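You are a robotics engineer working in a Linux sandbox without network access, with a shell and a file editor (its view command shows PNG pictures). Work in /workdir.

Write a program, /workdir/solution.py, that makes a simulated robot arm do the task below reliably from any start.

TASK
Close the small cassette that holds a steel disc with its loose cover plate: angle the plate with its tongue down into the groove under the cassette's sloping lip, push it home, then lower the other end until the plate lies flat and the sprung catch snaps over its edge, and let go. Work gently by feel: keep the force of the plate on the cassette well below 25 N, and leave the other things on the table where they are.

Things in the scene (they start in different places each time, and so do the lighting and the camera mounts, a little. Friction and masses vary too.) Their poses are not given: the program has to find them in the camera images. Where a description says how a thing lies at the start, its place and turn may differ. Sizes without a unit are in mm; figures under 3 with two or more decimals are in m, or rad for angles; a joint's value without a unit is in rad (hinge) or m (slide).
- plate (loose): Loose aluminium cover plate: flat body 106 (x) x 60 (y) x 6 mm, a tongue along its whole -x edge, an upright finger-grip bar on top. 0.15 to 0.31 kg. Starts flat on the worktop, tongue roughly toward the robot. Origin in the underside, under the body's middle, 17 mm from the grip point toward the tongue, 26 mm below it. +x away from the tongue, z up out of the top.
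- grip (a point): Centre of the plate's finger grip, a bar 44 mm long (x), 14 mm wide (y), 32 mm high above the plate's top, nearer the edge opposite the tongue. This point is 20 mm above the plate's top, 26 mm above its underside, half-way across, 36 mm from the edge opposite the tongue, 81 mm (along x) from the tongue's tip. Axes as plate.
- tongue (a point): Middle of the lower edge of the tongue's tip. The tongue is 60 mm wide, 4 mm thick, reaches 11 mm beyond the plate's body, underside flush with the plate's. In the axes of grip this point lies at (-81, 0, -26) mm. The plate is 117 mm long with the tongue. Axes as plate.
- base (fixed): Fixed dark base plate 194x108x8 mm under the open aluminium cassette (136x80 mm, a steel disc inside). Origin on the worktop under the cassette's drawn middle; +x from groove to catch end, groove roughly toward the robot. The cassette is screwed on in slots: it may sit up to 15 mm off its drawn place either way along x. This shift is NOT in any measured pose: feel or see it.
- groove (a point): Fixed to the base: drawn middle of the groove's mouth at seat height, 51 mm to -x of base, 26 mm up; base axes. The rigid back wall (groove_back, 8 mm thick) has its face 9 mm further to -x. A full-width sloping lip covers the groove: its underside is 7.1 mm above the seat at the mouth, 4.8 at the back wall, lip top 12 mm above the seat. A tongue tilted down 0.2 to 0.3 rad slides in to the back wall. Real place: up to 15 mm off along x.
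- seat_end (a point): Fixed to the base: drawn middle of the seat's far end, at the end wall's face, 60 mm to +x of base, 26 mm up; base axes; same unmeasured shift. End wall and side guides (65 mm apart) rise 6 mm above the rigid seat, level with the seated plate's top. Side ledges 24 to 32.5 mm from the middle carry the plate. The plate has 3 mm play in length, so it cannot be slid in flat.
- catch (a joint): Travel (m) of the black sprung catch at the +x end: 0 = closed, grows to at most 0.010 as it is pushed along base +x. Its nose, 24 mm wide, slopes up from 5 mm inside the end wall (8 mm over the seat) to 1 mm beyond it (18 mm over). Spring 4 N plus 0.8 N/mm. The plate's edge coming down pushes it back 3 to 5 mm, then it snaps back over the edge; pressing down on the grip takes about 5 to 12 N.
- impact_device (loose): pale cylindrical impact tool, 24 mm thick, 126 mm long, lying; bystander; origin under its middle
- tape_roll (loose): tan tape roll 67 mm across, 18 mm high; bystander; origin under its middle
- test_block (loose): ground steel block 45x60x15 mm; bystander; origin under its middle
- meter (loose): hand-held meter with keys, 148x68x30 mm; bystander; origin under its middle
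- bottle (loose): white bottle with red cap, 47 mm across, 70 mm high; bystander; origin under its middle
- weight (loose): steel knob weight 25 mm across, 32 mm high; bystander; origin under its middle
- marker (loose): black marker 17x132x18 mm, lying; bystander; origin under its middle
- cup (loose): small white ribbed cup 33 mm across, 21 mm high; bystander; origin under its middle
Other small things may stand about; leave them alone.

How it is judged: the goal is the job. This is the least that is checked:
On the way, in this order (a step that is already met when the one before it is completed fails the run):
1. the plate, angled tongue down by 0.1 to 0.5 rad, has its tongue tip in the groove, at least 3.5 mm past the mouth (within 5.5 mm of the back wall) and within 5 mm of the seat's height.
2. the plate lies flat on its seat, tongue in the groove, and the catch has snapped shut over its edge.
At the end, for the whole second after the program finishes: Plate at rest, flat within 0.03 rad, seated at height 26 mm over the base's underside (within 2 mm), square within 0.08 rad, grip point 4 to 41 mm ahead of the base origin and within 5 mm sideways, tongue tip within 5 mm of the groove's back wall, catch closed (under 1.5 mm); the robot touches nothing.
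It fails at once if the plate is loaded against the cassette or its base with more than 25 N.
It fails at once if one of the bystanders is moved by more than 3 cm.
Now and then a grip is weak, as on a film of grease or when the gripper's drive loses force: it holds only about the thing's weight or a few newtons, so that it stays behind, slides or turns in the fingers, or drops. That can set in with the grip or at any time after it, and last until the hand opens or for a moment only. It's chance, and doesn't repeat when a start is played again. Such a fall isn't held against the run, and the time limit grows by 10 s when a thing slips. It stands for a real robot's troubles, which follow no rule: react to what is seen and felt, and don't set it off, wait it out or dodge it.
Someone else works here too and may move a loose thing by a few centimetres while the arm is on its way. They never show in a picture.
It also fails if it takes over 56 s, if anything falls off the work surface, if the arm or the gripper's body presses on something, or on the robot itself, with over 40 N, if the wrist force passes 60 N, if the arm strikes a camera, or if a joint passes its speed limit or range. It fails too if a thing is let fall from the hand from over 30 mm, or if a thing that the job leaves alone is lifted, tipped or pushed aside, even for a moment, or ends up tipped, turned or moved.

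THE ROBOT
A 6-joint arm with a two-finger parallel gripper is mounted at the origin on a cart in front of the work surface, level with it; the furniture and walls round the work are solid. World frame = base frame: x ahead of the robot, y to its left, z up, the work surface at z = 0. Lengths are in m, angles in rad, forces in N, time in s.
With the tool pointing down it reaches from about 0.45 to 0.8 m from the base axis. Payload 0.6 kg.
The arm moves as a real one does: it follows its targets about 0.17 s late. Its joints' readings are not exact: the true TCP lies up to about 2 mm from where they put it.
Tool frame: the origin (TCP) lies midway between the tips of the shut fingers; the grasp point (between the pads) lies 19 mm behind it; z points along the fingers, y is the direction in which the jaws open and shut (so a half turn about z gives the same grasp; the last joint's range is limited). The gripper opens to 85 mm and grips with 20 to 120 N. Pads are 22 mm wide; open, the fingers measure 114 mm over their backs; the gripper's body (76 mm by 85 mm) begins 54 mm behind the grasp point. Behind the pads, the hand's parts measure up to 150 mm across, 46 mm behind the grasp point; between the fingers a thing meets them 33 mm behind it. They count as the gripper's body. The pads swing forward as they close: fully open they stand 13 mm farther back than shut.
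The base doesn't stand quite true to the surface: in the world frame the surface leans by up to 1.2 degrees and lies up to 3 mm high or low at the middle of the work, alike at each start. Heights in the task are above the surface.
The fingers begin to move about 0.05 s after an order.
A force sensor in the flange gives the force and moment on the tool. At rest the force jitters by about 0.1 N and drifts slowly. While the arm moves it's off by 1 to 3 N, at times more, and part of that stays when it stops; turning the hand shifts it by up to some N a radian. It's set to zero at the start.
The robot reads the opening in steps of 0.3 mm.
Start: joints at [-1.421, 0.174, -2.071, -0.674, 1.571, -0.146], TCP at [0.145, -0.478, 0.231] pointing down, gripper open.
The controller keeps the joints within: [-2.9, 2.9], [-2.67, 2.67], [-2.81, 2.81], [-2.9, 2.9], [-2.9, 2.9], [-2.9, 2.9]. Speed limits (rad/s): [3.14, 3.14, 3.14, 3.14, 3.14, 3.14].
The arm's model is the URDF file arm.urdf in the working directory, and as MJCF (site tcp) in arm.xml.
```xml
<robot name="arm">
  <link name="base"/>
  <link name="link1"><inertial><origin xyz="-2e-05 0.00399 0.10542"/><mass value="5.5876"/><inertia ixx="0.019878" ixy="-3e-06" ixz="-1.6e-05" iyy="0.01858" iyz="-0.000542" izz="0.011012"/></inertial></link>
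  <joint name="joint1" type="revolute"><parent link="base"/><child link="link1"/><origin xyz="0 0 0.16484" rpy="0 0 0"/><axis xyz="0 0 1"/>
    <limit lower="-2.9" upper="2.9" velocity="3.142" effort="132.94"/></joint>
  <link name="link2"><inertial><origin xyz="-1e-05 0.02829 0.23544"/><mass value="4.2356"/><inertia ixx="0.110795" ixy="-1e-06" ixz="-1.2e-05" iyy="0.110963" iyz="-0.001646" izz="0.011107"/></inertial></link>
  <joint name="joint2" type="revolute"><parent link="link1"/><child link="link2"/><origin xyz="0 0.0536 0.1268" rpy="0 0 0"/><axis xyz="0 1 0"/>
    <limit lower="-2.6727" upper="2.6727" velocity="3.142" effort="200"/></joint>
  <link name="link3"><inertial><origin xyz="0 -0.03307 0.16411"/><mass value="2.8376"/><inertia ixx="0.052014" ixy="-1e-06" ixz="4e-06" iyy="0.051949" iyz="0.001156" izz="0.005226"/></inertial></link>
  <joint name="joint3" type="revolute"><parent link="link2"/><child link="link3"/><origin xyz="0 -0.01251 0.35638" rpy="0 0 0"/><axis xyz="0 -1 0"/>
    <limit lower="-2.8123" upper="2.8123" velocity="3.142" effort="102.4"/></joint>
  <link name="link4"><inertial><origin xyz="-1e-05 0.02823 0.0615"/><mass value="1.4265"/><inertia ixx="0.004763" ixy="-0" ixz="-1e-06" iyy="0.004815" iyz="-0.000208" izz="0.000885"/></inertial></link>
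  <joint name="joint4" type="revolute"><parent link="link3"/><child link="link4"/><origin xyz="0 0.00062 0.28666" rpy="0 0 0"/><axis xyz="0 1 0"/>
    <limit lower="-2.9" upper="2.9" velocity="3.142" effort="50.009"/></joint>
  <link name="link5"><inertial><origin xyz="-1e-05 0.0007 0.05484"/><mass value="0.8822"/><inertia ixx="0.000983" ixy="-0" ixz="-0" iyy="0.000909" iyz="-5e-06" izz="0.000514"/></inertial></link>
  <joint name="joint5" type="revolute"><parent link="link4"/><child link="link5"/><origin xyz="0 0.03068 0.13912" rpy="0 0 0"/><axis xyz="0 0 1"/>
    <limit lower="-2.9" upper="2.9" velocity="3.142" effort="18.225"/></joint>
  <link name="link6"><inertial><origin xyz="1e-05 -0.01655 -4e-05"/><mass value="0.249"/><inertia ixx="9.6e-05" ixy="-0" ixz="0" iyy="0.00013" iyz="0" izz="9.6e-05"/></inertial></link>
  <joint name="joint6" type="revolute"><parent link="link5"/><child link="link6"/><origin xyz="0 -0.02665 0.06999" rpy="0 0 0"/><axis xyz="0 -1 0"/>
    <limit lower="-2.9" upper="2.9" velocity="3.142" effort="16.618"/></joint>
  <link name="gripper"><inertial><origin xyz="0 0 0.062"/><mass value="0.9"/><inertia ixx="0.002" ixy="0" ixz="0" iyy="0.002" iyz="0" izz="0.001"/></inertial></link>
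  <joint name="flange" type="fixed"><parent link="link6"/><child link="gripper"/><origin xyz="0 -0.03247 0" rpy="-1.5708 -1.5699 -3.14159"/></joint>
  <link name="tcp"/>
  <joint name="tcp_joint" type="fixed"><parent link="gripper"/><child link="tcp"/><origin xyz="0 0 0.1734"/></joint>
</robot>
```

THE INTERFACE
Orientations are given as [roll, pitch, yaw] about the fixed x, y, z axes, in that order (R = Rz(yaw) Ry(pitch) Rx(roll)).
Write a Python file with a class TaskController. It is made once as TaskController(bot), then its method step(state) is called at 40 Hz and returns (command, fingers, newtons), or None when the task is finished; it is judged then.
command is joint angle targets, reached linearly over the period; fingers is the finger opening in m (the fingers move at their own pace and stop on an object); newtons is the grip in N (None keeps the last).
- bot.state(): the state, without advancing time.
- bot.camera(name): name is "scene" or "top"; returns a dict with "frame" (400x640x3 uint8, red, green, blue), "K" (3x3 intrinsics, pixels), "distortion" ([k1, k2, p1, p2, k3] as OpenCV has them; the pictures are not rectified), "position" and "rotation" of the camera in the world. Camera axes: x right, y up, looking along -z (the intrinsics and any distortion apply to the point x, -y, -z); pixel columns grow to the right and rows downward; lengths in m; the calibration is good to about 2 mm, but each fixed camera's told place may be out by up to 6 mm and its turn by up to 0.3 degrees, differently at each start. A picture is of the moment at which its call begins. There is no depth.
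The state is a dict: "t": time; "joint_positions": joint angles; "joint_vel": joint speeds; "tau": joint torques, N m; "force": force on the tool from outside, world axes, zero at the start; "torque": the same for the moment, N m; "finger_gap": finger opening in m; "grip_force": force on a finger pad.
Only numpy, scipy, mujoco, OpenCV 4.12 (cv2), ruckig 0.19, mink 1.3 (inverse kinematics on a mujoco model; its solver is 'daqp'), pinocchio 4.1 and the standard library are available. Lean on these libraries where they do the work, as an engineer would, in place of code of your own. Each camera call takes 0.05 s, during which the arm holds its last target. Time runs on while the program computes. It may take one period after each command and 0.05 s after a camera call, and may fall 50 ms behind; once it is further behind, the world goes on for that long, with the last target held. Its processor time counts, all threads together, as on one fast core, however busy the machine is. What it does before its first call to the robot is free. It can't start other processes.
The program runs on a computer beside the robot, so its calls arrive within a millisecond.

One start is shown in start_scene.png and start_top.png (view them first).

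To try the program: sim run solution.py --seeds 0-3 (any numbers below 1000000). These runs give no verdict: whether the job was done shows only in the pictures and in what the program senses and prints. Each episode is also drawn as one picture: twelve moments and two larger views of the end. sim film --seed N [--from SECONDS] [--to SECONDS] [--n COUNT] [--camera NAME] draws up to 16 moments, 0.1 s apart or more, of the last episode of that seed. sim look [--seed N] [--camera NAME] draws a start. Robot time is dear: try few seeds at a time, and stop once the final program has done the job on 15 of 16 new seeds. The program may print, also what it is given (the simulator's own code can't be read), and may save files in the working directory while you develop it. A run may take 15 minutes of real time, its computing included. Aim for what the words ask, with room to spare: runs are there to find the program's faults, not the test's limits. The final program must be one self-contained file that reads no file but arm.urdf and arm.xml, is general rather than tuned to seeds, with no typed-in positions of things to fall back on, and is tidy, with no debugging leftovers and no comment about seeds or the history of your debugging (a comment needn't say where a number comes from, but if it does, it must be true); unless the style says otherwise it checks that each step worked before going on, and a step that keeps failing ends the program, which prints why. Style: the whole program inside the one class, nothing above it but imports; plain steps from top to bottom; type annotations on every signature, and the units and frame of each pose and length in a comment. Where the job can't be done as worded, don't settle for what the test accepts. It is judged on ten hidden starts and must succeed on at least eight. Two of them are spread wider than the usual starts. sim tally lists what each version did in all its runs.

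```bash
cd /workdir; ls -la; cat arm.xml; sim --help; nproc
```

View /workdir/start_scene.png

View /workdir/start_top.png

```text
total 716
drwxr-xr-x  3 agent agent   4096 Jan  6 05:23 .
drwxr-xr-x 23 root  root    4096 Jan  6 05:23 ..
-rw-r--r--  1 agent agent   3061 Jan  1  1970 arm.urdf
-rw-r--r--  1 agent agent   2100 Jan  1  1970 arm.xml
drwxr-xr-x  2 agent agent   4096 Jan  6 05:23 pics
-rw-r--r--  1 agent agent 374933 Jan  1  1970 start_scene.png
-rw-r--r--  1 agent agent 332195 Jan  1  1970 start_top.png
<mujoco model="arm">
  <compiler angle="radian" eulerseq="XYZ"/>
  <worldbody>
    <body name="link1" pos="0 0 0.16484" euler="0 0 0">
      <joint name="joint1" axis="0 0 1" range="-2.9 2.9" armature="1.93"/>
      <inertial pos="-2e-05 0.00399 0.10542" mass="5.5876" fullinertia="0.019878 0.01858 0.011012 -3e-06 -1.6e-05 -0.000542"/>
      <body name="link2" pos="0 0.0536 0.1268" euler="0 0 0">
        <joint name="joint2" axis="0 1 0" range="-2.6727 2.6727" armature="3.21"/>
        <inertial pos="-1e-05 0.02829 0.23544" mass="4.2356" fullinertia="0.110795 0.110963 0.011107 -1e-06 -1.2e-05 -0.001646"/>
        <body name="link3" pos="0 -0.01251 0.35638" euler="0 0 0">
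          <joint name="joint3" axis="0 -1 0" range="-2.8123 2.8123" armature="1.12"/>
          <inertial pos="0 -0.03307 0.16411" mass="2.8376" fullinertia="0.052014 0.051949 0.005226 -1e-06 4e-06 0.001156"/>
          <body name="link4" pos="0 0.00062 0.28666" euler="0 0 0">
            <joint name="joint4" axis="0 1 0" range="-2.9 2.9" armature="0.336"/>
            <inertial pos="-1e-05 0.02823 0.0615" mass="1.4265" fullinertia="0.004763 0.004815 0.000885 -0 -1e-06 -0.000208"/>
            <body name="link5" pos="0 0.03068 0.13912" euler="0 0 0">
              <joint name="joint5" axis="0 0 1" range="-2.9 2.9" armature="0.106"/>
              <inertial pos="-1e-05 0.0007 0.05484" mass="0.8822" fullinertia="0.000983 0.000909 0.000514 -0 -0 -5e-06"/>
              <body name="link6" pos="0 -0.02665 0.06999" euler="0 0 0">
                <joint name="joint6" axis="0 -1 0" range="-2.9 2.9" armature="0.0956"/>
                <inertial pos="1e-05 -0.01655 -4e-05" mass="0.249" fullinertia="9.6e-05 0.00013 9.6e-05 -0 0 0"/>
                <body name="gripper" pos="0 -0.03247 0" euler="-1.5708 -1.5699 -3.14159">
                  <inertial pos="0 0 0.062" mass="0.9" diaginertia="0.002 0.002 0.001"/>
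                  <site name="tcp" pos="0 0 0.1734"/>
                </body>
              </body>
            </body>
          </body>
        </body>
      </body>
    </body>
  </worldbody>
</mujoco>usage: sim [-h] {run,look,film,tally} ...

positional arguments:
  {run,look,film,tally}

options:
  -h, --help            show this help message and exit
4
```

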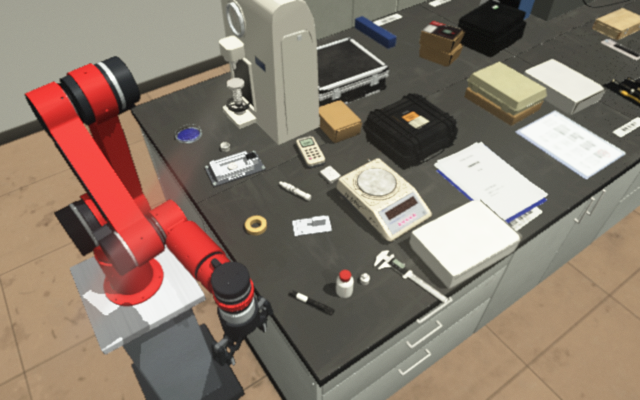

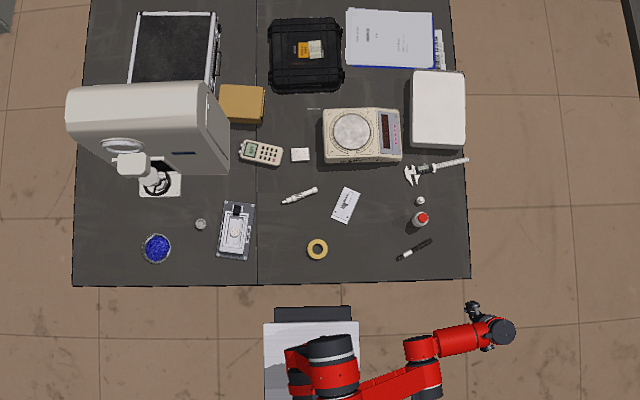

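```bash
cd /workdir; for c in run look film tally; do sim $c --help; done; ls pics; python3 -c "import matplotlib; print(matplotlib.__version__)"; python3 -V
cat > cap.py <<'E'
import numpy as np, pickle, time, os
class TaskController:
    def __init__(self, bot):
        self.bot=bot
        d={n:[bot.camera(n) for _ in range(3)] for n in ("top","scene")}
        d['state']=bot.state()
        k=0
        os.makedirs('caps',exist_ok=True)
        for n in ("top","scene"):
            c=d[n][0]; print({a:b for a,b in c.items() if a!='frame'})
        print(d['state'])
        pickle.dump(d,open('caps/%d.pkl'%time.time_ns(),'wb'))
    def step(self,s): return None
E
sim run cap.py --seeds 0-1; ls caps pics
```

```text
usage: sim run [-h] [--seeds SEEDS] [--film] program

positional arguments:
  program

options:
  -h, --help     show this help message and exit
  --seeds SEEDS
  --film
usage: sim look [-h] [--seed SEED] [--camera CAMERA]

options:
  -h, --help       show this help message and exit
  --seed SEED
  --camera CAMERA
usage: sim film [-h] [--seed SEED] [--from START] [--to STOP] [--n N]
                [--camera CAMERA]

options:
  -h, --help       show this help message and exit
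  --seed SEED
  --from START
  --to STOP
  --n N
  --camera CAMERA
usage: sim tally [-h] [program]

positional arguments:
  program

options:
  -h, --help  show this help message and exit
Python 3.13.15
seed 0: ran (1.6 s)
  peaks (forces smoothed over 0.04 s; joint_speed as a share of its limit): {'wrist_N': 0.42, 'joint_speed': 0.0}
  printed:
    {'K': array([[537.0582261 ,   0.        , 320.85243648],
           [  0.        , 537.0582261 , 192.51418426],
           [  0.        ,   0.        ,   1.        ]]), 'distortion': array([-0.1840501,  0.       ,  0.       ,  0.       ,  0.       ]), 'position': array([ 3.20694194e-01, -1.11562559e-03,  1.82122240e+00]), 'rotation': array([ 0.15470866, -0.00995847, -1.56815578])}
    {'K': array([[471.35392935,   0.        , 309.30302503],
           [  0.        , 471.35392935, 197.36489561],
           [  0.        ,   0.        ,   1.        ]]), 'distortion': array([-0.03006769,  0.        ,  0.        ,  0.        ,  0.        ]), 'position': array([ 0.02392862, -0.94305202,  1.16162793]), 'rotation': array([ 0.75557191,  0.02289603, -0.57108421])}
    {'t': 0.3, 'joint_positions': array([-1.42137563,  0.17972991, -2.08020662, -0.66833919,  1.57079111,
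           -0.14619585]), 'joint_vel': array([-0.00123377, -0.00243749,  0.00643752, -0.00313069, -0.00102868,
           -0.00169112]), 'tau': array([ 1.29806217e-01, -2.23264531e+01,  1.57840814e+01, -4.64956263e+00,
            6.08446807e-02, -9.43295438e-03]), 'force': array([-0.48611511, -0.0853621 , -0.31159362]), 'torque': array([ 0.00925965,  0.01092083, -0.00162812]), 'grip_force': 0.0, 'finger_gap': 0.085544}
seed 1: ran (1.6 s)
  peaks (forces smoothed over 0.04 s; joint_speed as a share of its limit): {'wrist_N': 0.42, 'joint_speed': 0.0}
  printed:
    {'K': array([[537.0582261 ,   0.        , 320.85243648],
           [  0.        , 537.0582261 , 192.51418426],
           [  0.        ,   0.        ,   1.        ]]), 'distortion': array([-0.1840501,  0.       ,  0.       ,  0.       ,  0.       ]), 'position': array([ 0.32045185, -0.01184261,  1.8168274 ]), 'rotation': array([ 0.13687278, -0.00948415, -1.58991266])}
    {'K': array([[471.35392935,   0.        , 309.30302503],
           [  0.        , 471.35392935, 197.36489561],
           [  0.        ,   0.        ,   1.        ]]), 'distortion': array([-0.03006769,  0.        ,  0.        ,  0.        ,  0.        ]), 'position': array([ 0.04011043, -0.9246462 ,  1.16407861]), 'rotation': array([ 0.76111749,  0.00134095, -0.56302564])}
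    {'t': 0.3, 'joint_positions': array([-1.42136674,  0.17972203, -2.0802042 , -0.66834506,  1.57078134,
           -0.1462001 ]), 'joint_vel': array([-0.00095804, -0.00162547,  0.00523766, -0.00390757, -0.00043692,
            0.00046908]), 'tau': array([  0.11231105, -22.2896793 ,  15.83180332,  -4.80198696,
            -0.02547038,  -0.03007454]), 'force': array([-0.3418654 ,  0.24342517, -0.29997787]), 'torque': array([-0.00584368,  0.00441524, -0.00844936]), 'grip_force': 0.0, 'finger_gap': 0.085544}
2 run
caps:
1799213037032281915.pkl
1799213037097612861.pkl

pics:
Traceback (most recent call last):
  File "<string>", line 1, in <module>
    import matplotlib; print(matplotlib.__version__)
    ^^^^^^^^^^^^^^^^^
ModuleNotFoundError: No module named 'matplotlib'
```

```bash
cd /workdir; mv caps/1799213037032281915.pkl caps/a.pkl; mv caps/1799213037097612861.pkl caps/b.pkl; rm caps/a.pkl caps/b.pkl
sed -i '/print/d; /for n in ("top","scene"):$/d' cap.py; cat cap.py
for s in 0 1 2 3 4 5 6 7 8 9 10 11; do sim run cap.py --seeds $s >/dev/null; mv caps/17*.pkl caps/s$s.pkl; done; ls caps pics
cat > v.py <<'E'
import pickle,cv2,numpy as np
ims=[]
for s in range(12):
    d=pickle.load(open(f'caps/s{s}.pkl','rb'))
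    f=d['top'][0]['frame']
    print(np.std(f.astype(float)-d['top'][1]['frame']),d['top'][0]['position'],d['top'][0]['rotation'])
    ims.append(cv2.resize(f[130:300,130:470,::-1],None,fx=1.8,fy=1.8,interpolation=cv2.INTER_CUBIC))
cv2.imwrite('o.png',np.vstack([np.hstack(ims[i:i+3]) for i in range(0,12,3)]))
E
python3 v.py
```

View /workdir/o.png

```text
import numpy as np, pickle, time, os
class TaskController:
    def __init__(self, bot):
        self.bot=bot
        d={n:[bot.camera(n) for _ in range(3)] for n in ("top","scene")}
        d['state']=bot.state()
        k=0
        os.makedirs('caps',exist_ok=True)
        pickle.dump(d,open('caps/%d.pkl'%time.time_ns(),'wb'))
    def step(self,s): return None
caps:
s0.pkl
s1.pkl
s10.pkl
s11.pkl
s2.pkl
s3.pkl
s4.pkl
s5.pkl
s6.pkl
s7.pkl
s8.pkl
s9.pkl

pics:
1.105229046891978 [ 3.20694194e-01 -1.11562559e-03  1.82122240e+00] [ 0.15470866 -0.00995847 -1.56815578]
1.167673590976876 [ 0.32045185 -0.01184261  1.8168274 ] [ 0.13687278 -0.00948415 -1.58991266]
1.1811412236691476 [ 0.30684481 -0.01913005  1.84581426] [ 1.52407587e-01 -1.15966347e-03 -1.59993628e+00]
1.1811513765900226 [ 0.32207372 -0.01959809  1.84067107] [ 0.14193127 -0.00539323 -1.58317314]
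1.157864278085946 [ 0.3226277  -0.01366375  1.81343082] [ 0.15595885 -0.009871   -1.60341759]
1.1929538644853486 [ 0.2971726  -0.01323282  1.84354326] [ 0.16030825 -0.00825214 -1.59047367]
1.1655602673114016 [ 0.30495667 -0.03194861  1.84456229] [ 0.14951803 -0.00870506 -1.5471042 ]
1.2970693222411633 [ 0.32175794 -0.00294419  1.81347003] [ 0.14429725 -0.02549188 -1.58629735]
1.16758111178977 [ 0.29601008 -0.00684646  1.83535158] [ 0.16331154 -0.01424909 -1.59944675]
1.1585887767246177 [ 0.29476255 -0.01804514  1.84083879] [ 1.63091137e-01 -1.49157716e-04 -1.56068638e+00]
1.1030115400102418 [ 0.30980008 -0.01692527  1.84728021] [ 0.15013483 -0.01310527 -1.59993102]
1.1668676814568026 [ 0.29797063 -0.01494568  1.8148777 ] [ 0.16669612 -0.00926919 -1.56082767]
```

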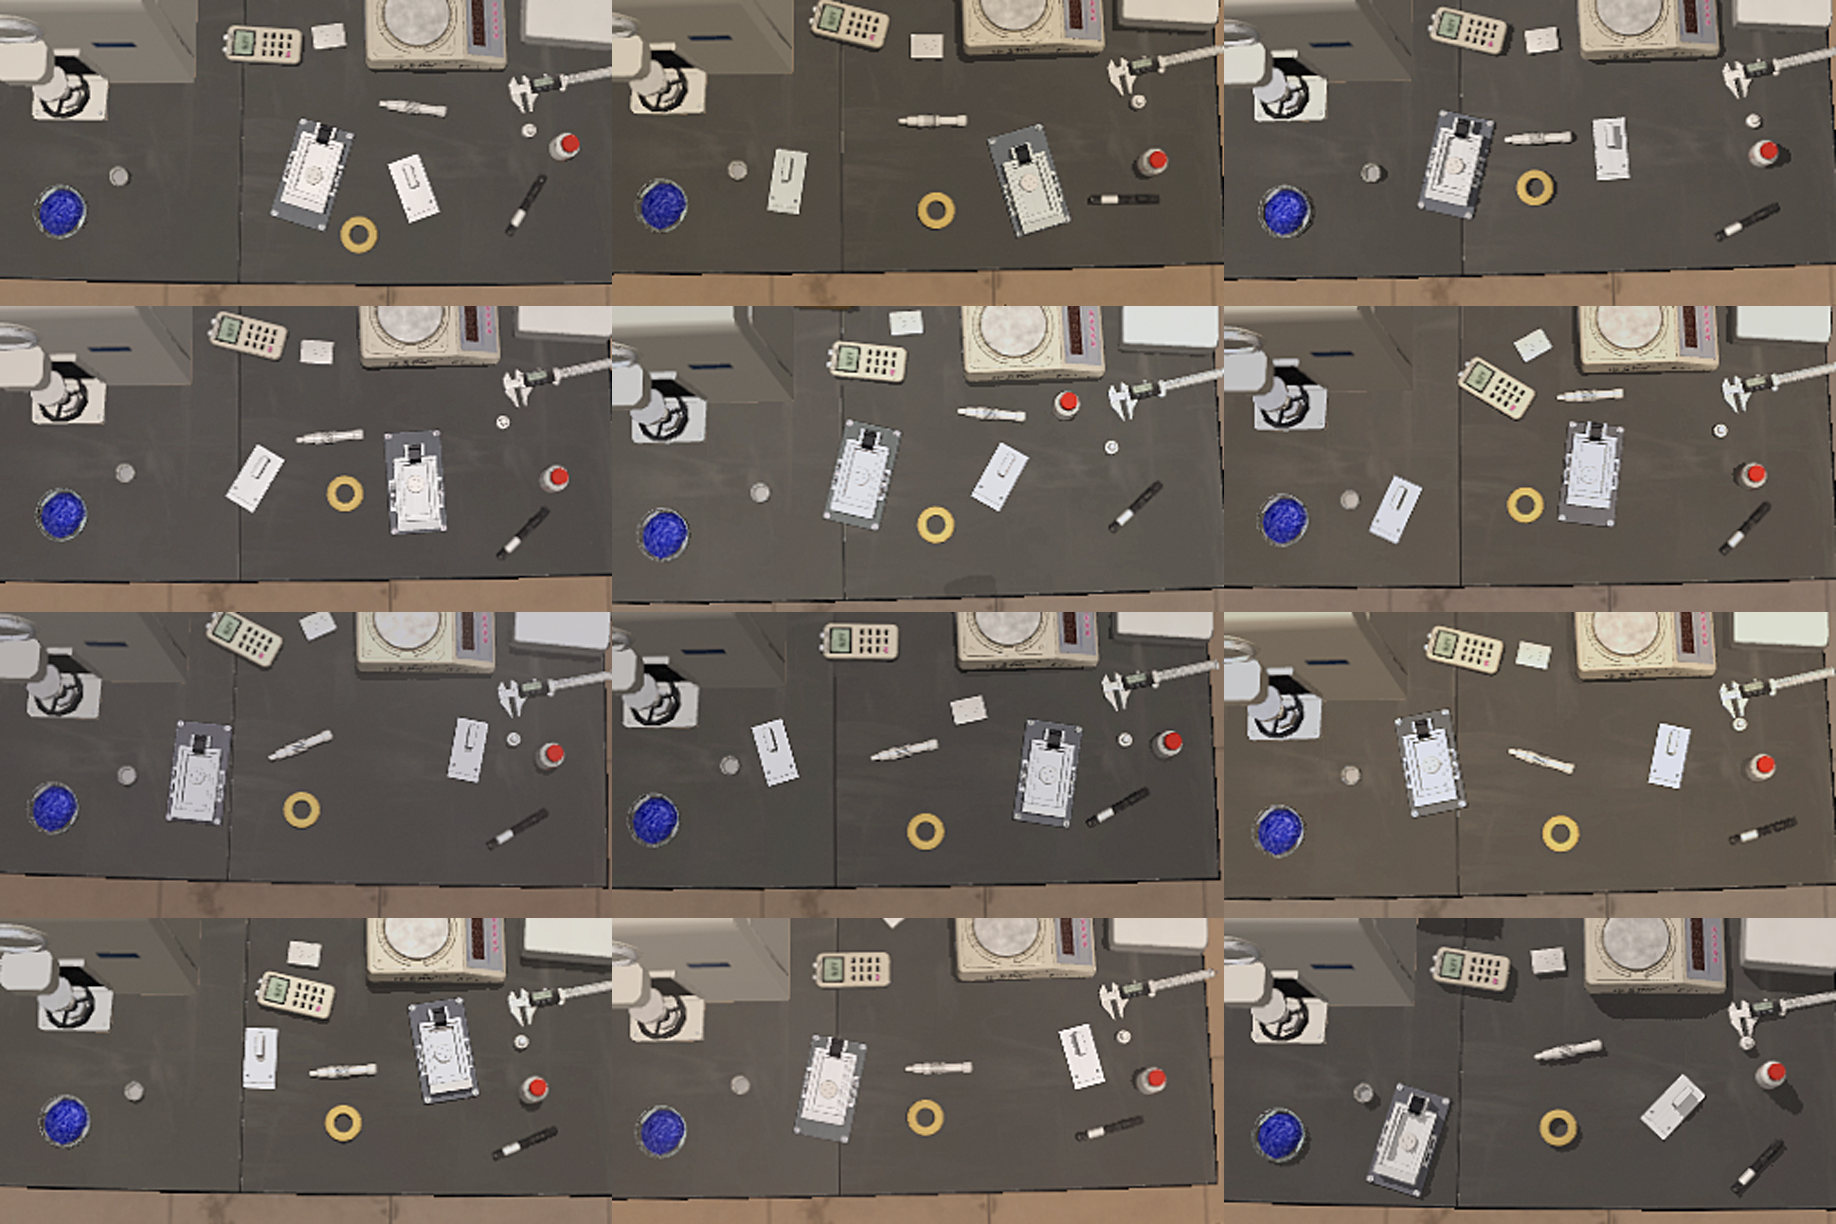

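```bash
cd /workdir; cat > lib.py <<'E'
import pickle,cv2,numpy as np
from scipy.spatial.transform import Rotation as Rot
def proj(c,P):
    R=Rot.from_euler('xyz',c['rotation']).as_matrix()
    p=(P-c['position'])@R
    x=p[...,0]/-p[...,2]; y=p[...,1]/p[...,2]
    f=1+c['distortion'][0]*(x*x+y*y)
    K=c['K']
    return np.stack([K[0,0]*x*f+K[0,2],K[1,1]*y*f+K[1,2]],-1)
def ortho(c,x0,x1,y0,y1,z,res,yaw=0,o=(0,0),interp=cv2.INTER_CUBIC):
    X,Y=np.meshgrid(np.arange(x1,x0,-res),np.arange(y1,y0,-res),indexing='ij')
    P=np.stack([o[0]+X*np.cos(yaw)-Y*np.sin(yaw),o[1]+X*np.sin(yaw)+Y*np.cos(yaw),X*0+z],-1)
    uv=proj(c,P).astype(np.float32)
    return cv2.remap(c['frame'],uv[...,0],uv[...,1],interp)
def load(s): return pickle.load(open(f'caps/s{s}.pkl','rb'))
E
cat > v.py <<'E'
from lib import *
ims=[]
for s in (0,2,11):
    d=load(s)
    ims.append(np.hstack([ortho(d[n][0],.35,.8,-.35,.35,.01,.00075) for n in('top','scene')]))
cv2.imwrite('o.png',np.vstack(ims)[...,::-1])
d=load(0)
cv2.imwrite('o2.png',cv2.resize(d['top'][0]['frame'][185:275,270:390,::-1],None,fx=12,fy=12,interpolation=cv2.INTER_NEAREST))
E
python3 v.py
```

View /workdir/o.png

View /workdir/o2.png

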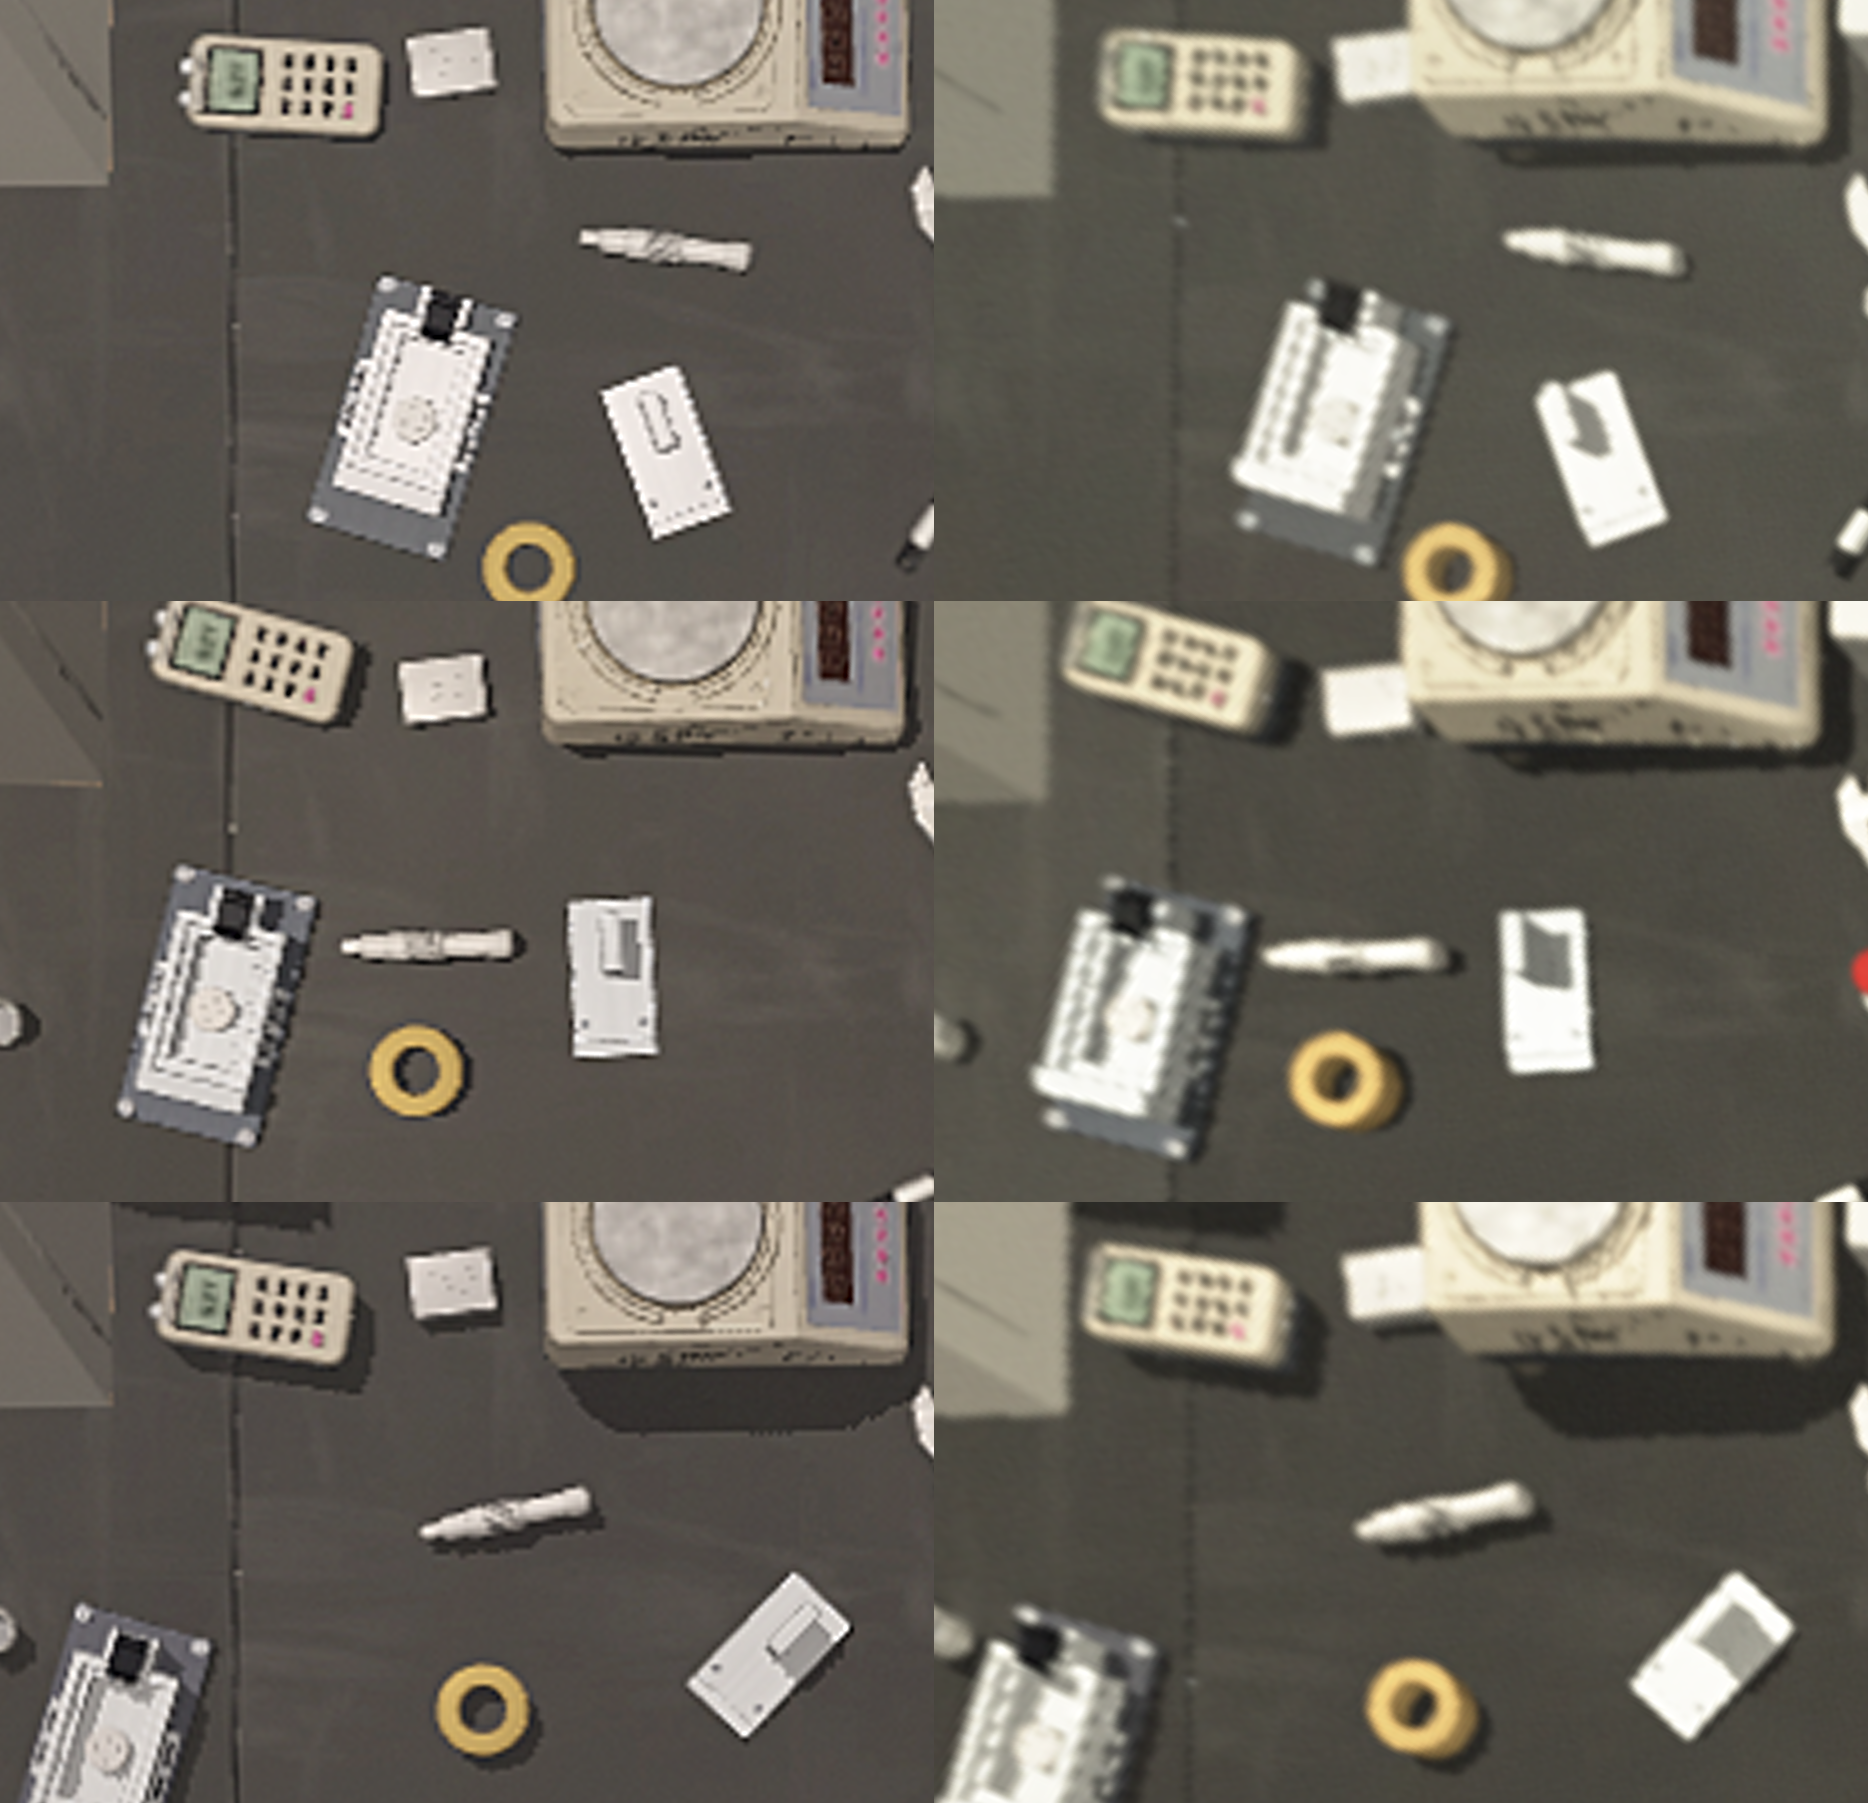

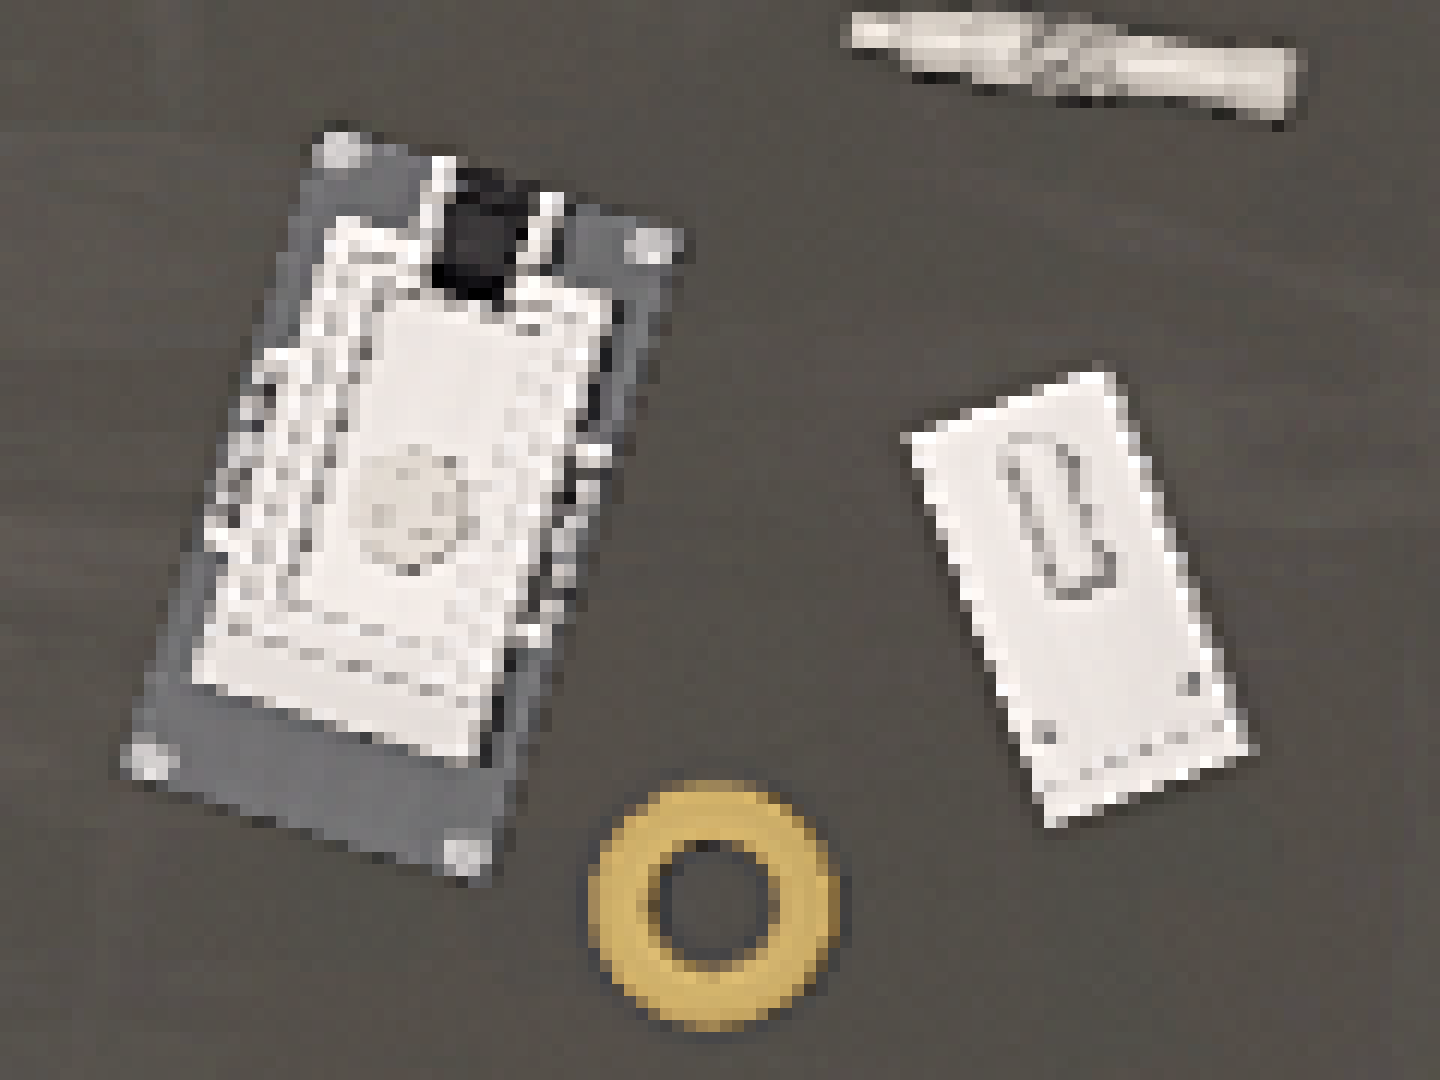

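```bash
cd /workdir; cat > vis.py <<'E'
from lib import *
import time
from scipy import ndimage, optimize
cv2.setNumThreads(1)
def rot2(a): return np.array([[np.cos(a),-np.sin(a)],[np.sin(a),np.cos(a)]])
def sample(c,xy,z):
    uv=proj(c,np.concatenate([xy,np.broadcast_to(z,xy.shape[:-1])[...,None]],-1))
    return ndimage.map_coordinates(c['grey'],[uv[...,1],uv[...,0]],order=1,mode='nearest')
def grid(cx,hx,hy,res):
    return np.stack(np.meshgrid(np.arange(-hx,hx+1e-9,res),np.arange(-hy,hy+1e-9,res),indexing='ij'),-1)+cx
def prep(c):
    c['grey']=c['frame'].min(2).astype(np.float32); return c
PLATE=[(-.0685,.0685,.040,0),(-.0585,.0585,.030,1)]
CASS=[(-.080,.100,.054,.2),(-.068,.068,.040,1),(.068,.088,.018,.8),(.056,.088,.012,0)]
def search(c,boxes,z,centre,half,yaws):
    res=.003
    g=grid(centre,half[0]+.11,half[1]+.11,res)
    im=sample(c,g,z).astype(np.float32)
    t=np.median(im); im=np.clip((im-t)/t,-.5,1.2)
    loc=grid(0,.108,.108,res); best=(-1,None)
    for a in yaws:
        l=loc@rot2(a)
        T=np.zeros(l.shape[:2],np.float32); M=T.copy()
        for x0,x1,hy,v in boxes:
            m=(l[...,0]>x0)&(l[...,0]<x1)&(abs(l[...,1])<hy); T[m]=v; M[m]=1
        r=np.nan_to_num(cv2.matchTemplate(im,T,cv2.TM_CCOEFF_NORMED,mask=M),posinf=0,neginf=0)
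        i,j=np.unravel_index(r.argmax(),r.shape)
        if r[i,j]>best[0]: best=(r[i,j],np.r_[g[i+36,j+36],a])
    return best
if __name__=='__main__':
  ims=[]
  for s in range(12):
    d=load(s); c=prep(d['top'][0]); t=time.time()
    a=search(c,PLATE,.006,np.array([.58,0]),(.25,.48),np.arange(-1.5,1.58,.1))
    b=search(c,CASS,.032,np.array([.58,0]),(.25,.48),np.arange(-1.2,1.21,.1))
    print(s,a,b,time.time()-t)
    ims.append(np.vstack([ortho(c,-.11,.11,-.075,.075,.032,.0005,b[1][2],b[1][:2]),ortho(c,-.08,.08,-.075,.075,.006,.0005,a[1][2],a[1][:2])]))
  cv2.imwrite('o.png',np.vstack([np.hstack(ims[:6]),np.hstack(ims[6:])])[...,::-1])
E
python3 vis.py
python3 - <<'E'
import mujoco,numpy as np
m=mujoco.MjModel.from_xml_path('/workdir/arm.xml');d=mujoco.MjData(m)
d.qpos[:]=[-1.421, 0.174, -2.071, -0.674, 1.571, -0.146];mujoco.mj_forward(m,d);print(d.site_xpos,d.site_xmat.reshape(3,3).round(3))
E
```

View /workdir/o.png

```text
0 (np.float32(0.90100694), array([ 0.463, -0.149,  0.3  ])) (np.float32(0.8090182), array([ 0.49,  0.04, -0.3 ])) 0.5238797664642334
1 (np.float32(0.8814905), array([ 0.445,  0.286, -0.1  ])) (np.float32(0.78873664), array([ 0.415, -0.176,  0.3  ])) 0.513035774230957
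2 (np.float32(0.87521917), array([ 5.17000000e-01, -1.07000000e-01,  1.33226763e-15])) (np.float32(0.7809642), array([ 0.49 ,  0.193, -0.3  ])) 0.5156488418579102
3 (np.float32(0.9066565), array([ 0.472,  0.139, -0.5  ])) (np.float32(0.8036724), array([ 0.439, -0.17 ,  0.1  ])) 0.5192158222198486
4 (np.float32(0.9224259), array([ 0.496, -0.119, -0.5  ])) (np.float32(0.80840415), array([ 0.496,  0.145, -0.3  ])) 0.5145652294158936
5 (np.float32(0.9045609), array([ 0.427,  0.298, -0.4  ])) (np.float32(0.80783796), array([ 0.493, -0.077, -0.1  ])) 0.5245954990386963
6 (np.float32(0.91949165), array([ 0.541, -0.281, -0.2  ])) (np.float32(0.8320708), array([ 0.46 ,  0.238, -0.1  ])) 0.5182793140411377
7 (np.float32(0.9081437), array([0.535, 0.289, 0.3  ])) (np.float32(0.7864564), array([ 0.478, -0.221, -0.2  ])) 0.5117459297180176
8 (np.float32(0.9227559), array([ 0.532, -0.233, -0.2  ])) (np.float32(0.80444515), array([0.52 , 0.223, 0.2  ])) 0.5083744525909424
9 (np.float32(0.9046028), array([5.44000000e-01, 1.48000000e-01, 1.33226763e-15])) (np.float32(0.7783742), array([ 0.55 , -0.209,  0.2  ])) 0.5137844085693359
10 (np.float32(0.9178151), array([ 0.532, -0.29 ,  0.2  ])) (np.float32(0.8349933), array([ 0.487,  0.193, -0.2  ])) 0.5076324939727783
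11 (np.float32(0.9002858), array([ 0.46 , -0.227, -0.8  ])) (np.float32(0.8240544), array([ 0.385,  0.274, -0.3  ])) 0.5081474781036377
[[ 0.14545347 -0.47835019  0.23112134]] [[ 0.291 -0.957  0.   ]
 [-0.957 -0.291  0.   ]
 [-0.    -0.    -1.   ]]
```

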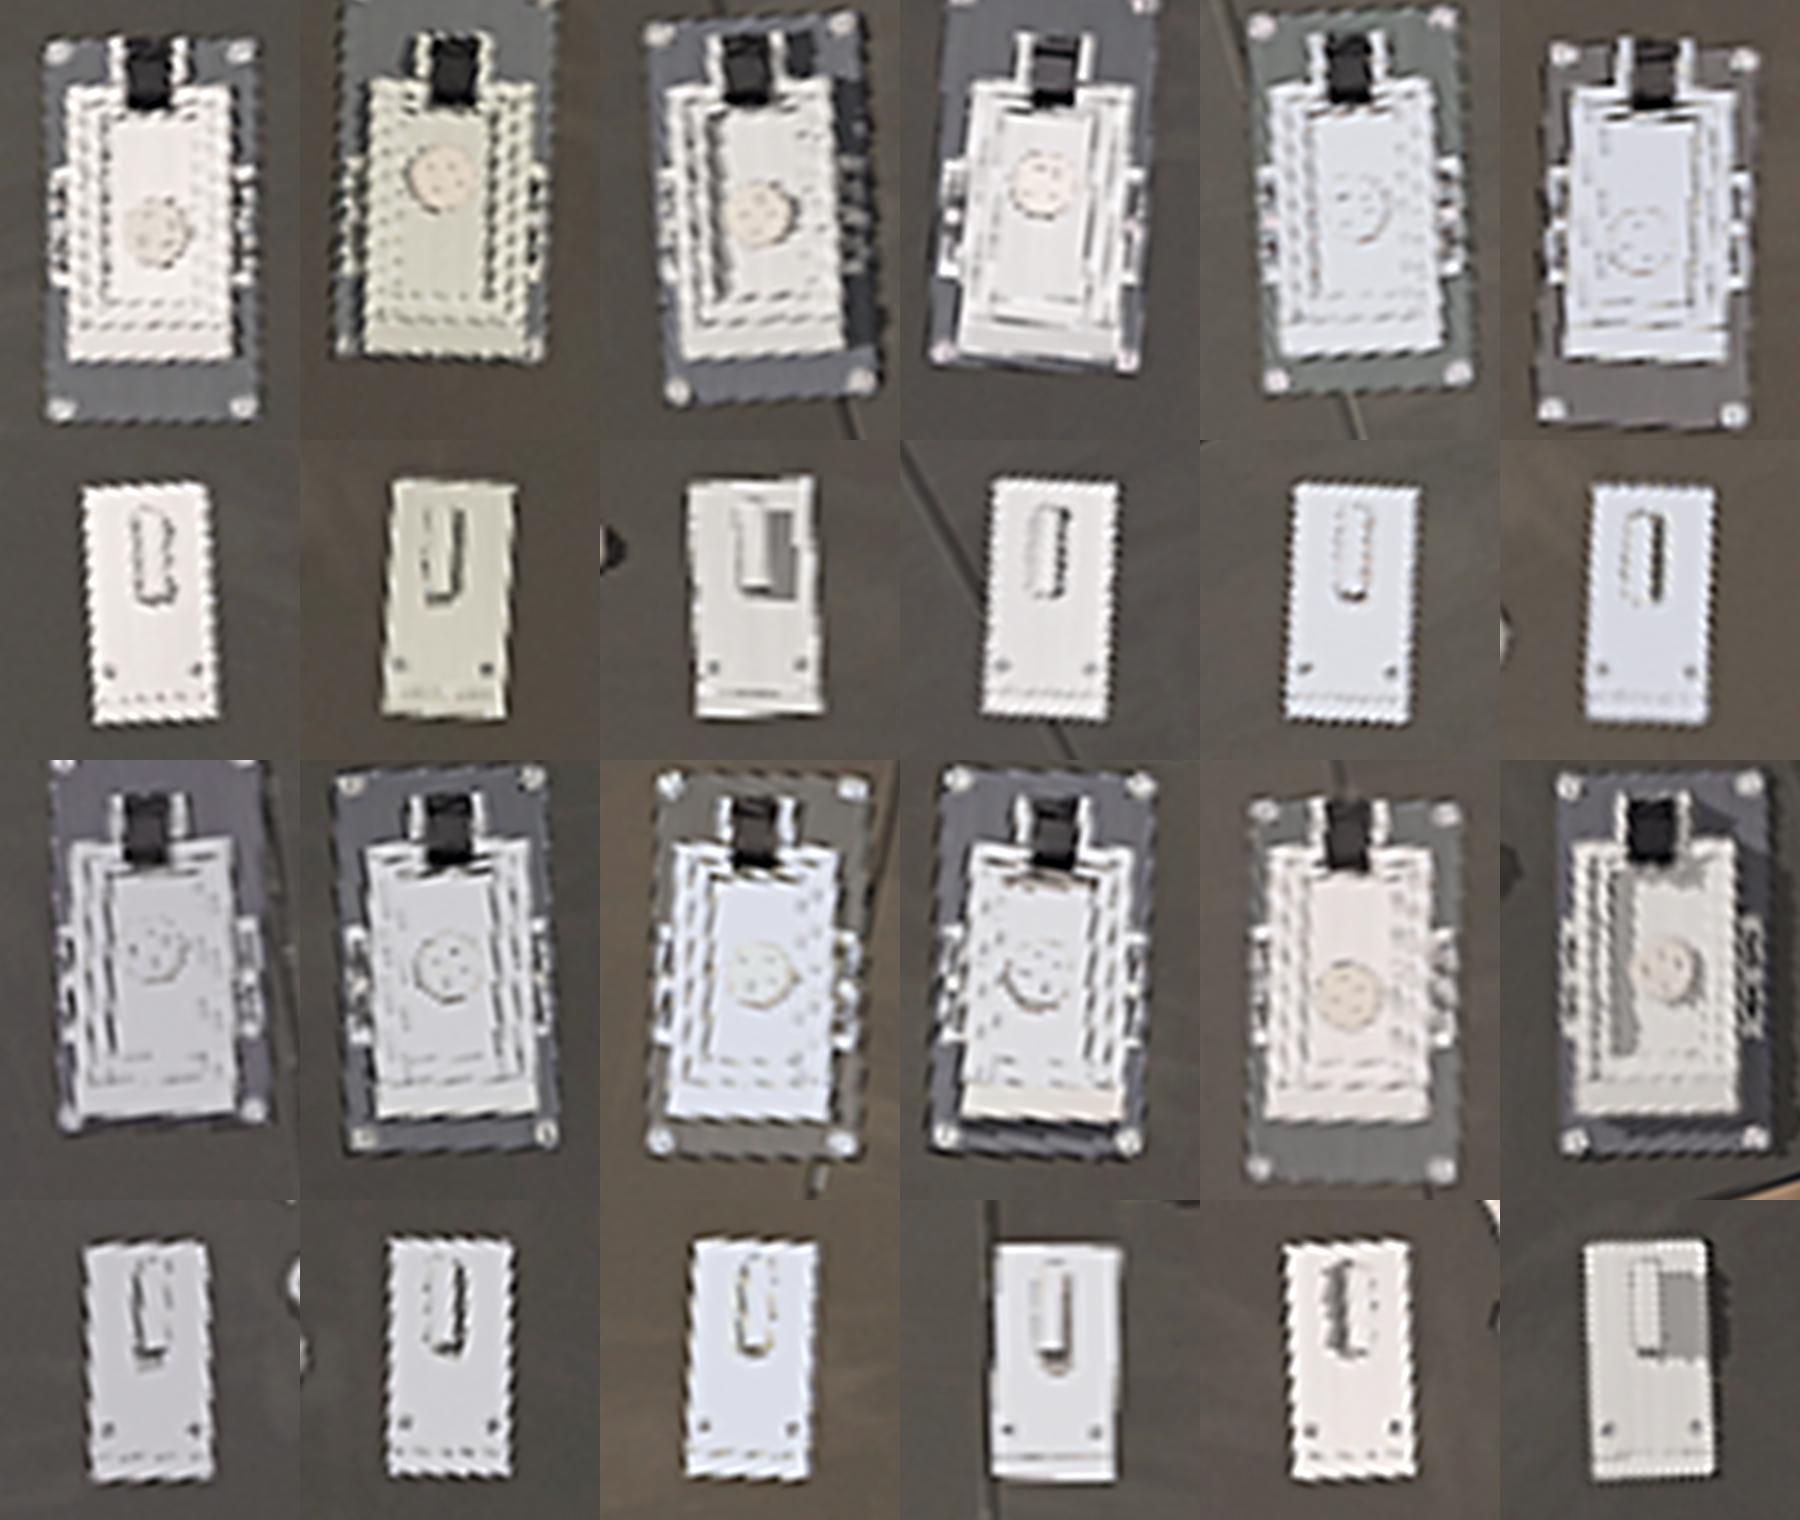

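```bash
cd /workdir; cat > vis2.py <<'E'
from vis import *
def rect_edges(x0,x1,hy,notch=0,lug=0):
    P=[];N=[]
    for x in np.arange(x0+.004,x1-.003,.002):
        if abs(x)>=lug:
            for s in(1,-1): P.append((x,s*hy));N.append((0,s))
    for y in np.arange(-hy+.004,hy-.003,.002):
        P.append((x0,y));N.append((-1,0))
        if abs(y)>=notch: P.append((x1,y));N.append((1,0))
    return np.array(P),np.array(N,float)
def refine(c,pose,P,N,z):
    pose=pose.copy(); off=np.arange(-.007,.0071,.0005)
    for it in range(3):
        R=rot2(pose[2])
        prof=sample(c,(P[:,None]+N[:,None]*off[None,:,None])@R.T+pose[:2],z)
        g=np.maximum(-ndimage.gaussian_filter1d(prof,2,axis=1,order=1),0)**2
        d=(g*off).sum(1)/(g.sum(1)+1e-9)
        A=np.c_[N,P[:,0]*N[:,1]-P[:,1]*N[:,0],np.ones(len(P))]
        r=optimize.least_squares(lambda x:A@x-d,np.zeros(4),loss='soft_l1',f_scale=.0015)
        pose[:2]+=R@r.x[:2]; pose[2]+=r.x[2]
    return pose,r.x[3],np.std(r.fun)
def screws(c,pose,z=.010,sx=.089,sy=.046):
    S=np.array([[sx,sy],[sx,-sy],[-sx,sy],[-sx,-sy]])
    a=np.arange(0,6.28,6.28/12); ring=np.c_[np.cos(a),np.sin(a)]
    disc=np.vstack([ring*.002,ring*.004]); 
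    def sc(p,S=S):
        q=S@rot2(p[2]).T+p[:2]
        return (sample(c,q[:,None]+disc,z).mean(1)-np.median(sample(c,q[:,None]+ring*.009,z),axis=1))
    cand=[pose+np.r_[rot2(pose[2])@[dx,dy],0] for dx in np.arange(-.02,.0201,.002) for dy in (-.002,0,.002)]
    p=max(cand,key=lambda p:sc(p).sum())
    r=optimize.minimize(lambda v:-sc(p+v[:3]*[1e-3,1e-3,1e-2],S+np.sign(S)*v[3:]*1e-3).sum(),np.zeros(5),method='Nelder-Mead',options=dict(initial_simplex=np.vstack([np.zeros(5),np.eye(5)]),xatol=.02,fatol=.1))
    p=p+r.x[:3]*[1e-3,1e-3,1e-2]
    return p,r.x[3:],sc(p)
np.set_printoptions(precision=4,suppress=True,linewidth=200)
if __name__=='__main__':
 for s in range(12):
    d=load(s); c=prep(d['top'][0]); c2=prep(d['scene'][0])
    a=search(c,PLATE,.006,np.array([.58,0]),(.25,.48),np.arange(-1.5,1.58,.1))
    b=search(c,CASS,.032,np.array([.58,0]),(.25,.48),np.arange(-1.2,1.21,.1))
    pa=refine(c,a[1],*rect_edges(-.0585,.0585,.03),.005)
    a2=search(c2,PLATE,.006,a[1][:2],(.06,.06),a[1][2]+np.arange(-.5,.51,.1))
    pa2=refine(c2,a2[1],*rect_edges(-.0585,.0585,.03),.005)
    pb=refine(c,b[1],*rect_edges(-.068,.068,.04,.024,.032),.032)
    sb=screws(c,pb[0])
    e=np.r_[(pa2[0]-pa[0])[:2],0]
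    sb2=screws(c2,sb[0]+e)
    print(s,'plate',pa[0],np.array(pa[1:])*1e3,'scene %.2f'%a2[0],pa2[0]-pa[0],np.array(pa2[1:])*1e3)
    print('   cass',pb[0],np.array(pb[1:])*1e3,'screw',rot2(-pb[0][2])@(sb[0]-pb[0])[:2],'%.4f'%(sb[0]-pb[0])[2],sb[1].round(1),sb[2].round(),'scene',sb2[0]-sb[0],sb2[2].round())
E
python3 vis2.py
```

```text
0 plate [ 0.462  -0.1494  0.3493] [0.3761 0.5017] scene 0.77 [-0.0037  0.003  -0.0001] [1.7429 0.6842]
   cass [ 0.4892  0.041  -0.2944] [0.3997 0.5021] screw [-0.002   0.0002] 0.0004 [1.9 1.9] [95. 88. 85. 89.] scene [-0.0042  0.003  -0.0023] [52. 49. 63. 65.]
1 plate [ 0.4461  0.287  -0.146 ] [0.0052 0.5667] scene 0.75 [ 0.0062 -0.0102  0.0115] [1.2731 1.347 ]
   cass [ 0.4157 -0.1746  0.2676] [0.0954 0.5768] screw [0.0261 0.    ] -0.0022 [2.6 2. ] [59. 66. 50. 56.] scene [ 0.0074 -0.009   0.0033] [60. 51. 37. 61.]
2 plate [ 0.5183 -0.109   0.0459] [0.3544 0.726 ] scene 0.73 [-0.0085  0.004   0.0037] [1.5512 0.4599]
   cass [ 0.4904  0.1903 -0.2461] [0.5504 0.518 ] screw [ 0.0062 -0.    ] 0.0010 [1.9 2. ] [75. 66. 91. 76.] scene [-0.0072  0.003  -0.0083] [36. 65. 54. 62.]
3 plate [ 0.473   0.1388 -0.5473] [0.3207 0.4311] scene 0.71 [-0.0011 -0.      0.0306] [1.2479 1.2765]
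   cass [ 0.4386 -0.1675  0.0541] [0.3811 0.738 ] screw [0.0238 0.0001] -0.0108 [2.2 1.8] [76. 72. 77. 85.] scene [-0.0007  0.0024  0.0077] [72. 57. 50. 81.]
4 plate [ 0.4949 -0.1189 -0.5429] [0.1378 0.4092] scene 0.76 [ 0.0012 -0.0016  0.015 ] [1.6021 0.6217]
   cass [ 0.4972  0.142  -0.2576] [0.1541 0.5459] screw [ 0.0098 -0.0005] 0.0004 [1.5 1.4] [99. 89. 96. 89.] scene [-0.0019 -0.0031 -0.0027] [52. 43. 37. 67.]
5 plate [ 0.4258  0.2993 -0.4357] [0.0297 0.3873] scene 0.68 [-0.003  -0.0067  0.0188] [0.6506 1.4519]
   cass [ 0.4916 -0.076  -0.1336] [-0.1164  0.7135] screw [-0.0037 -0.0008] -0.0006 [1.4 1.5] [ 97. 100. 103. 110.] scene [ 0.0008 -0.0044  0.0004] [65. 67. 58. 72.]
6 plate [ 0.5408 -0.2805 -0.1735] [0.0561 0.6197] scene 0.81 [ 0.0012  0.0072 -0.0013] [1.4756 0.273 ]
   cass [ 0.461   0.2366 -0.077 ] [0.1413 0.6704] screw [0.0228 0.0003] 0.0032 [1.7 0.8] [ 91.  92.  84. 100.] scene [0.0001 0.0054 0.0029] [49. 64. 57. 79.]
7 plate [0.5367 0.29   0.2871] [-0.0874  0.5663] scene 0.60 [-0.0069 -0.0046  0.0066] [1.9538 0.9538]
   cass [ 0.4789 -0.2222 -0.1626] [0.0691 0.5243] screw [0.0123 0.0002] 0.0018 [1.8 1.3] [70. 71. 76. 73.] scene [-0.008  -0.0027 -0.0038] [58. 60. 59. 54.]
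8 plate [ 0.5328 -0.2336 -0.2389] [0.3086 0.5486] scene 0.80 [ 0.0082 -0.0006  0.0039] [1.45   0.2502]
   cass [0.5196 0.222  0.1698] [0.0722 0.5575] screw [0.0121 0.0006] 0.0062 [1.5 0.4] [109.  94.  93. 104.] scene [ 0.0062 -0.0059  0.0156] [54. 46. 53. 59.]
9 plate [ 0.5432  0.1457 -0.0274] [0.5312 0.6007] scene 0.63 [-0.0091  0.0058  0.0259] [2.0703 0.9127]
   cass [ 0.5486 -0.2075  0.1654] [0.1688 0.5927] screw [ 0.0144 -0.0006] -0.0044 [1.1 0.8] [106. 108.  97. 105.] scene [-0.0082  0.005   0.0052] [77. 76. 84. 94.]
10 plate [ 0.5323 -0.2901  0.2365] [-0.1041  0.5824] scene 0.82 [ 0.0057  0.001  -0.0051] [1.4959 0.6785]
   cass [ 0.4858  0.1942 -0.2147] [0.1932 0.5187] screw [-0.0024  0.    ] -0.0005 [1.6 1.3] [73. 87. 81. 80.] scene [0.0055 0.0028 0.0033] [17. 51. 53. 50.]
11 plate [ 0.4611 -0.2272 -0.7608] [0.1773 0.2694] scene 0.81 [ 0.001  -0.003  -0.0001] [1.3884 0.6126]
   cass [ 0.3857  0.2713 -0.29  ] [0.2141 0.4746] screw [0.008 0.   ] 0.0031 [1.2 1. ] [102.  96.  95. 118.] scene [-0.0011 -0.007  -0.0105] [86. 74. 66. 87.]
```

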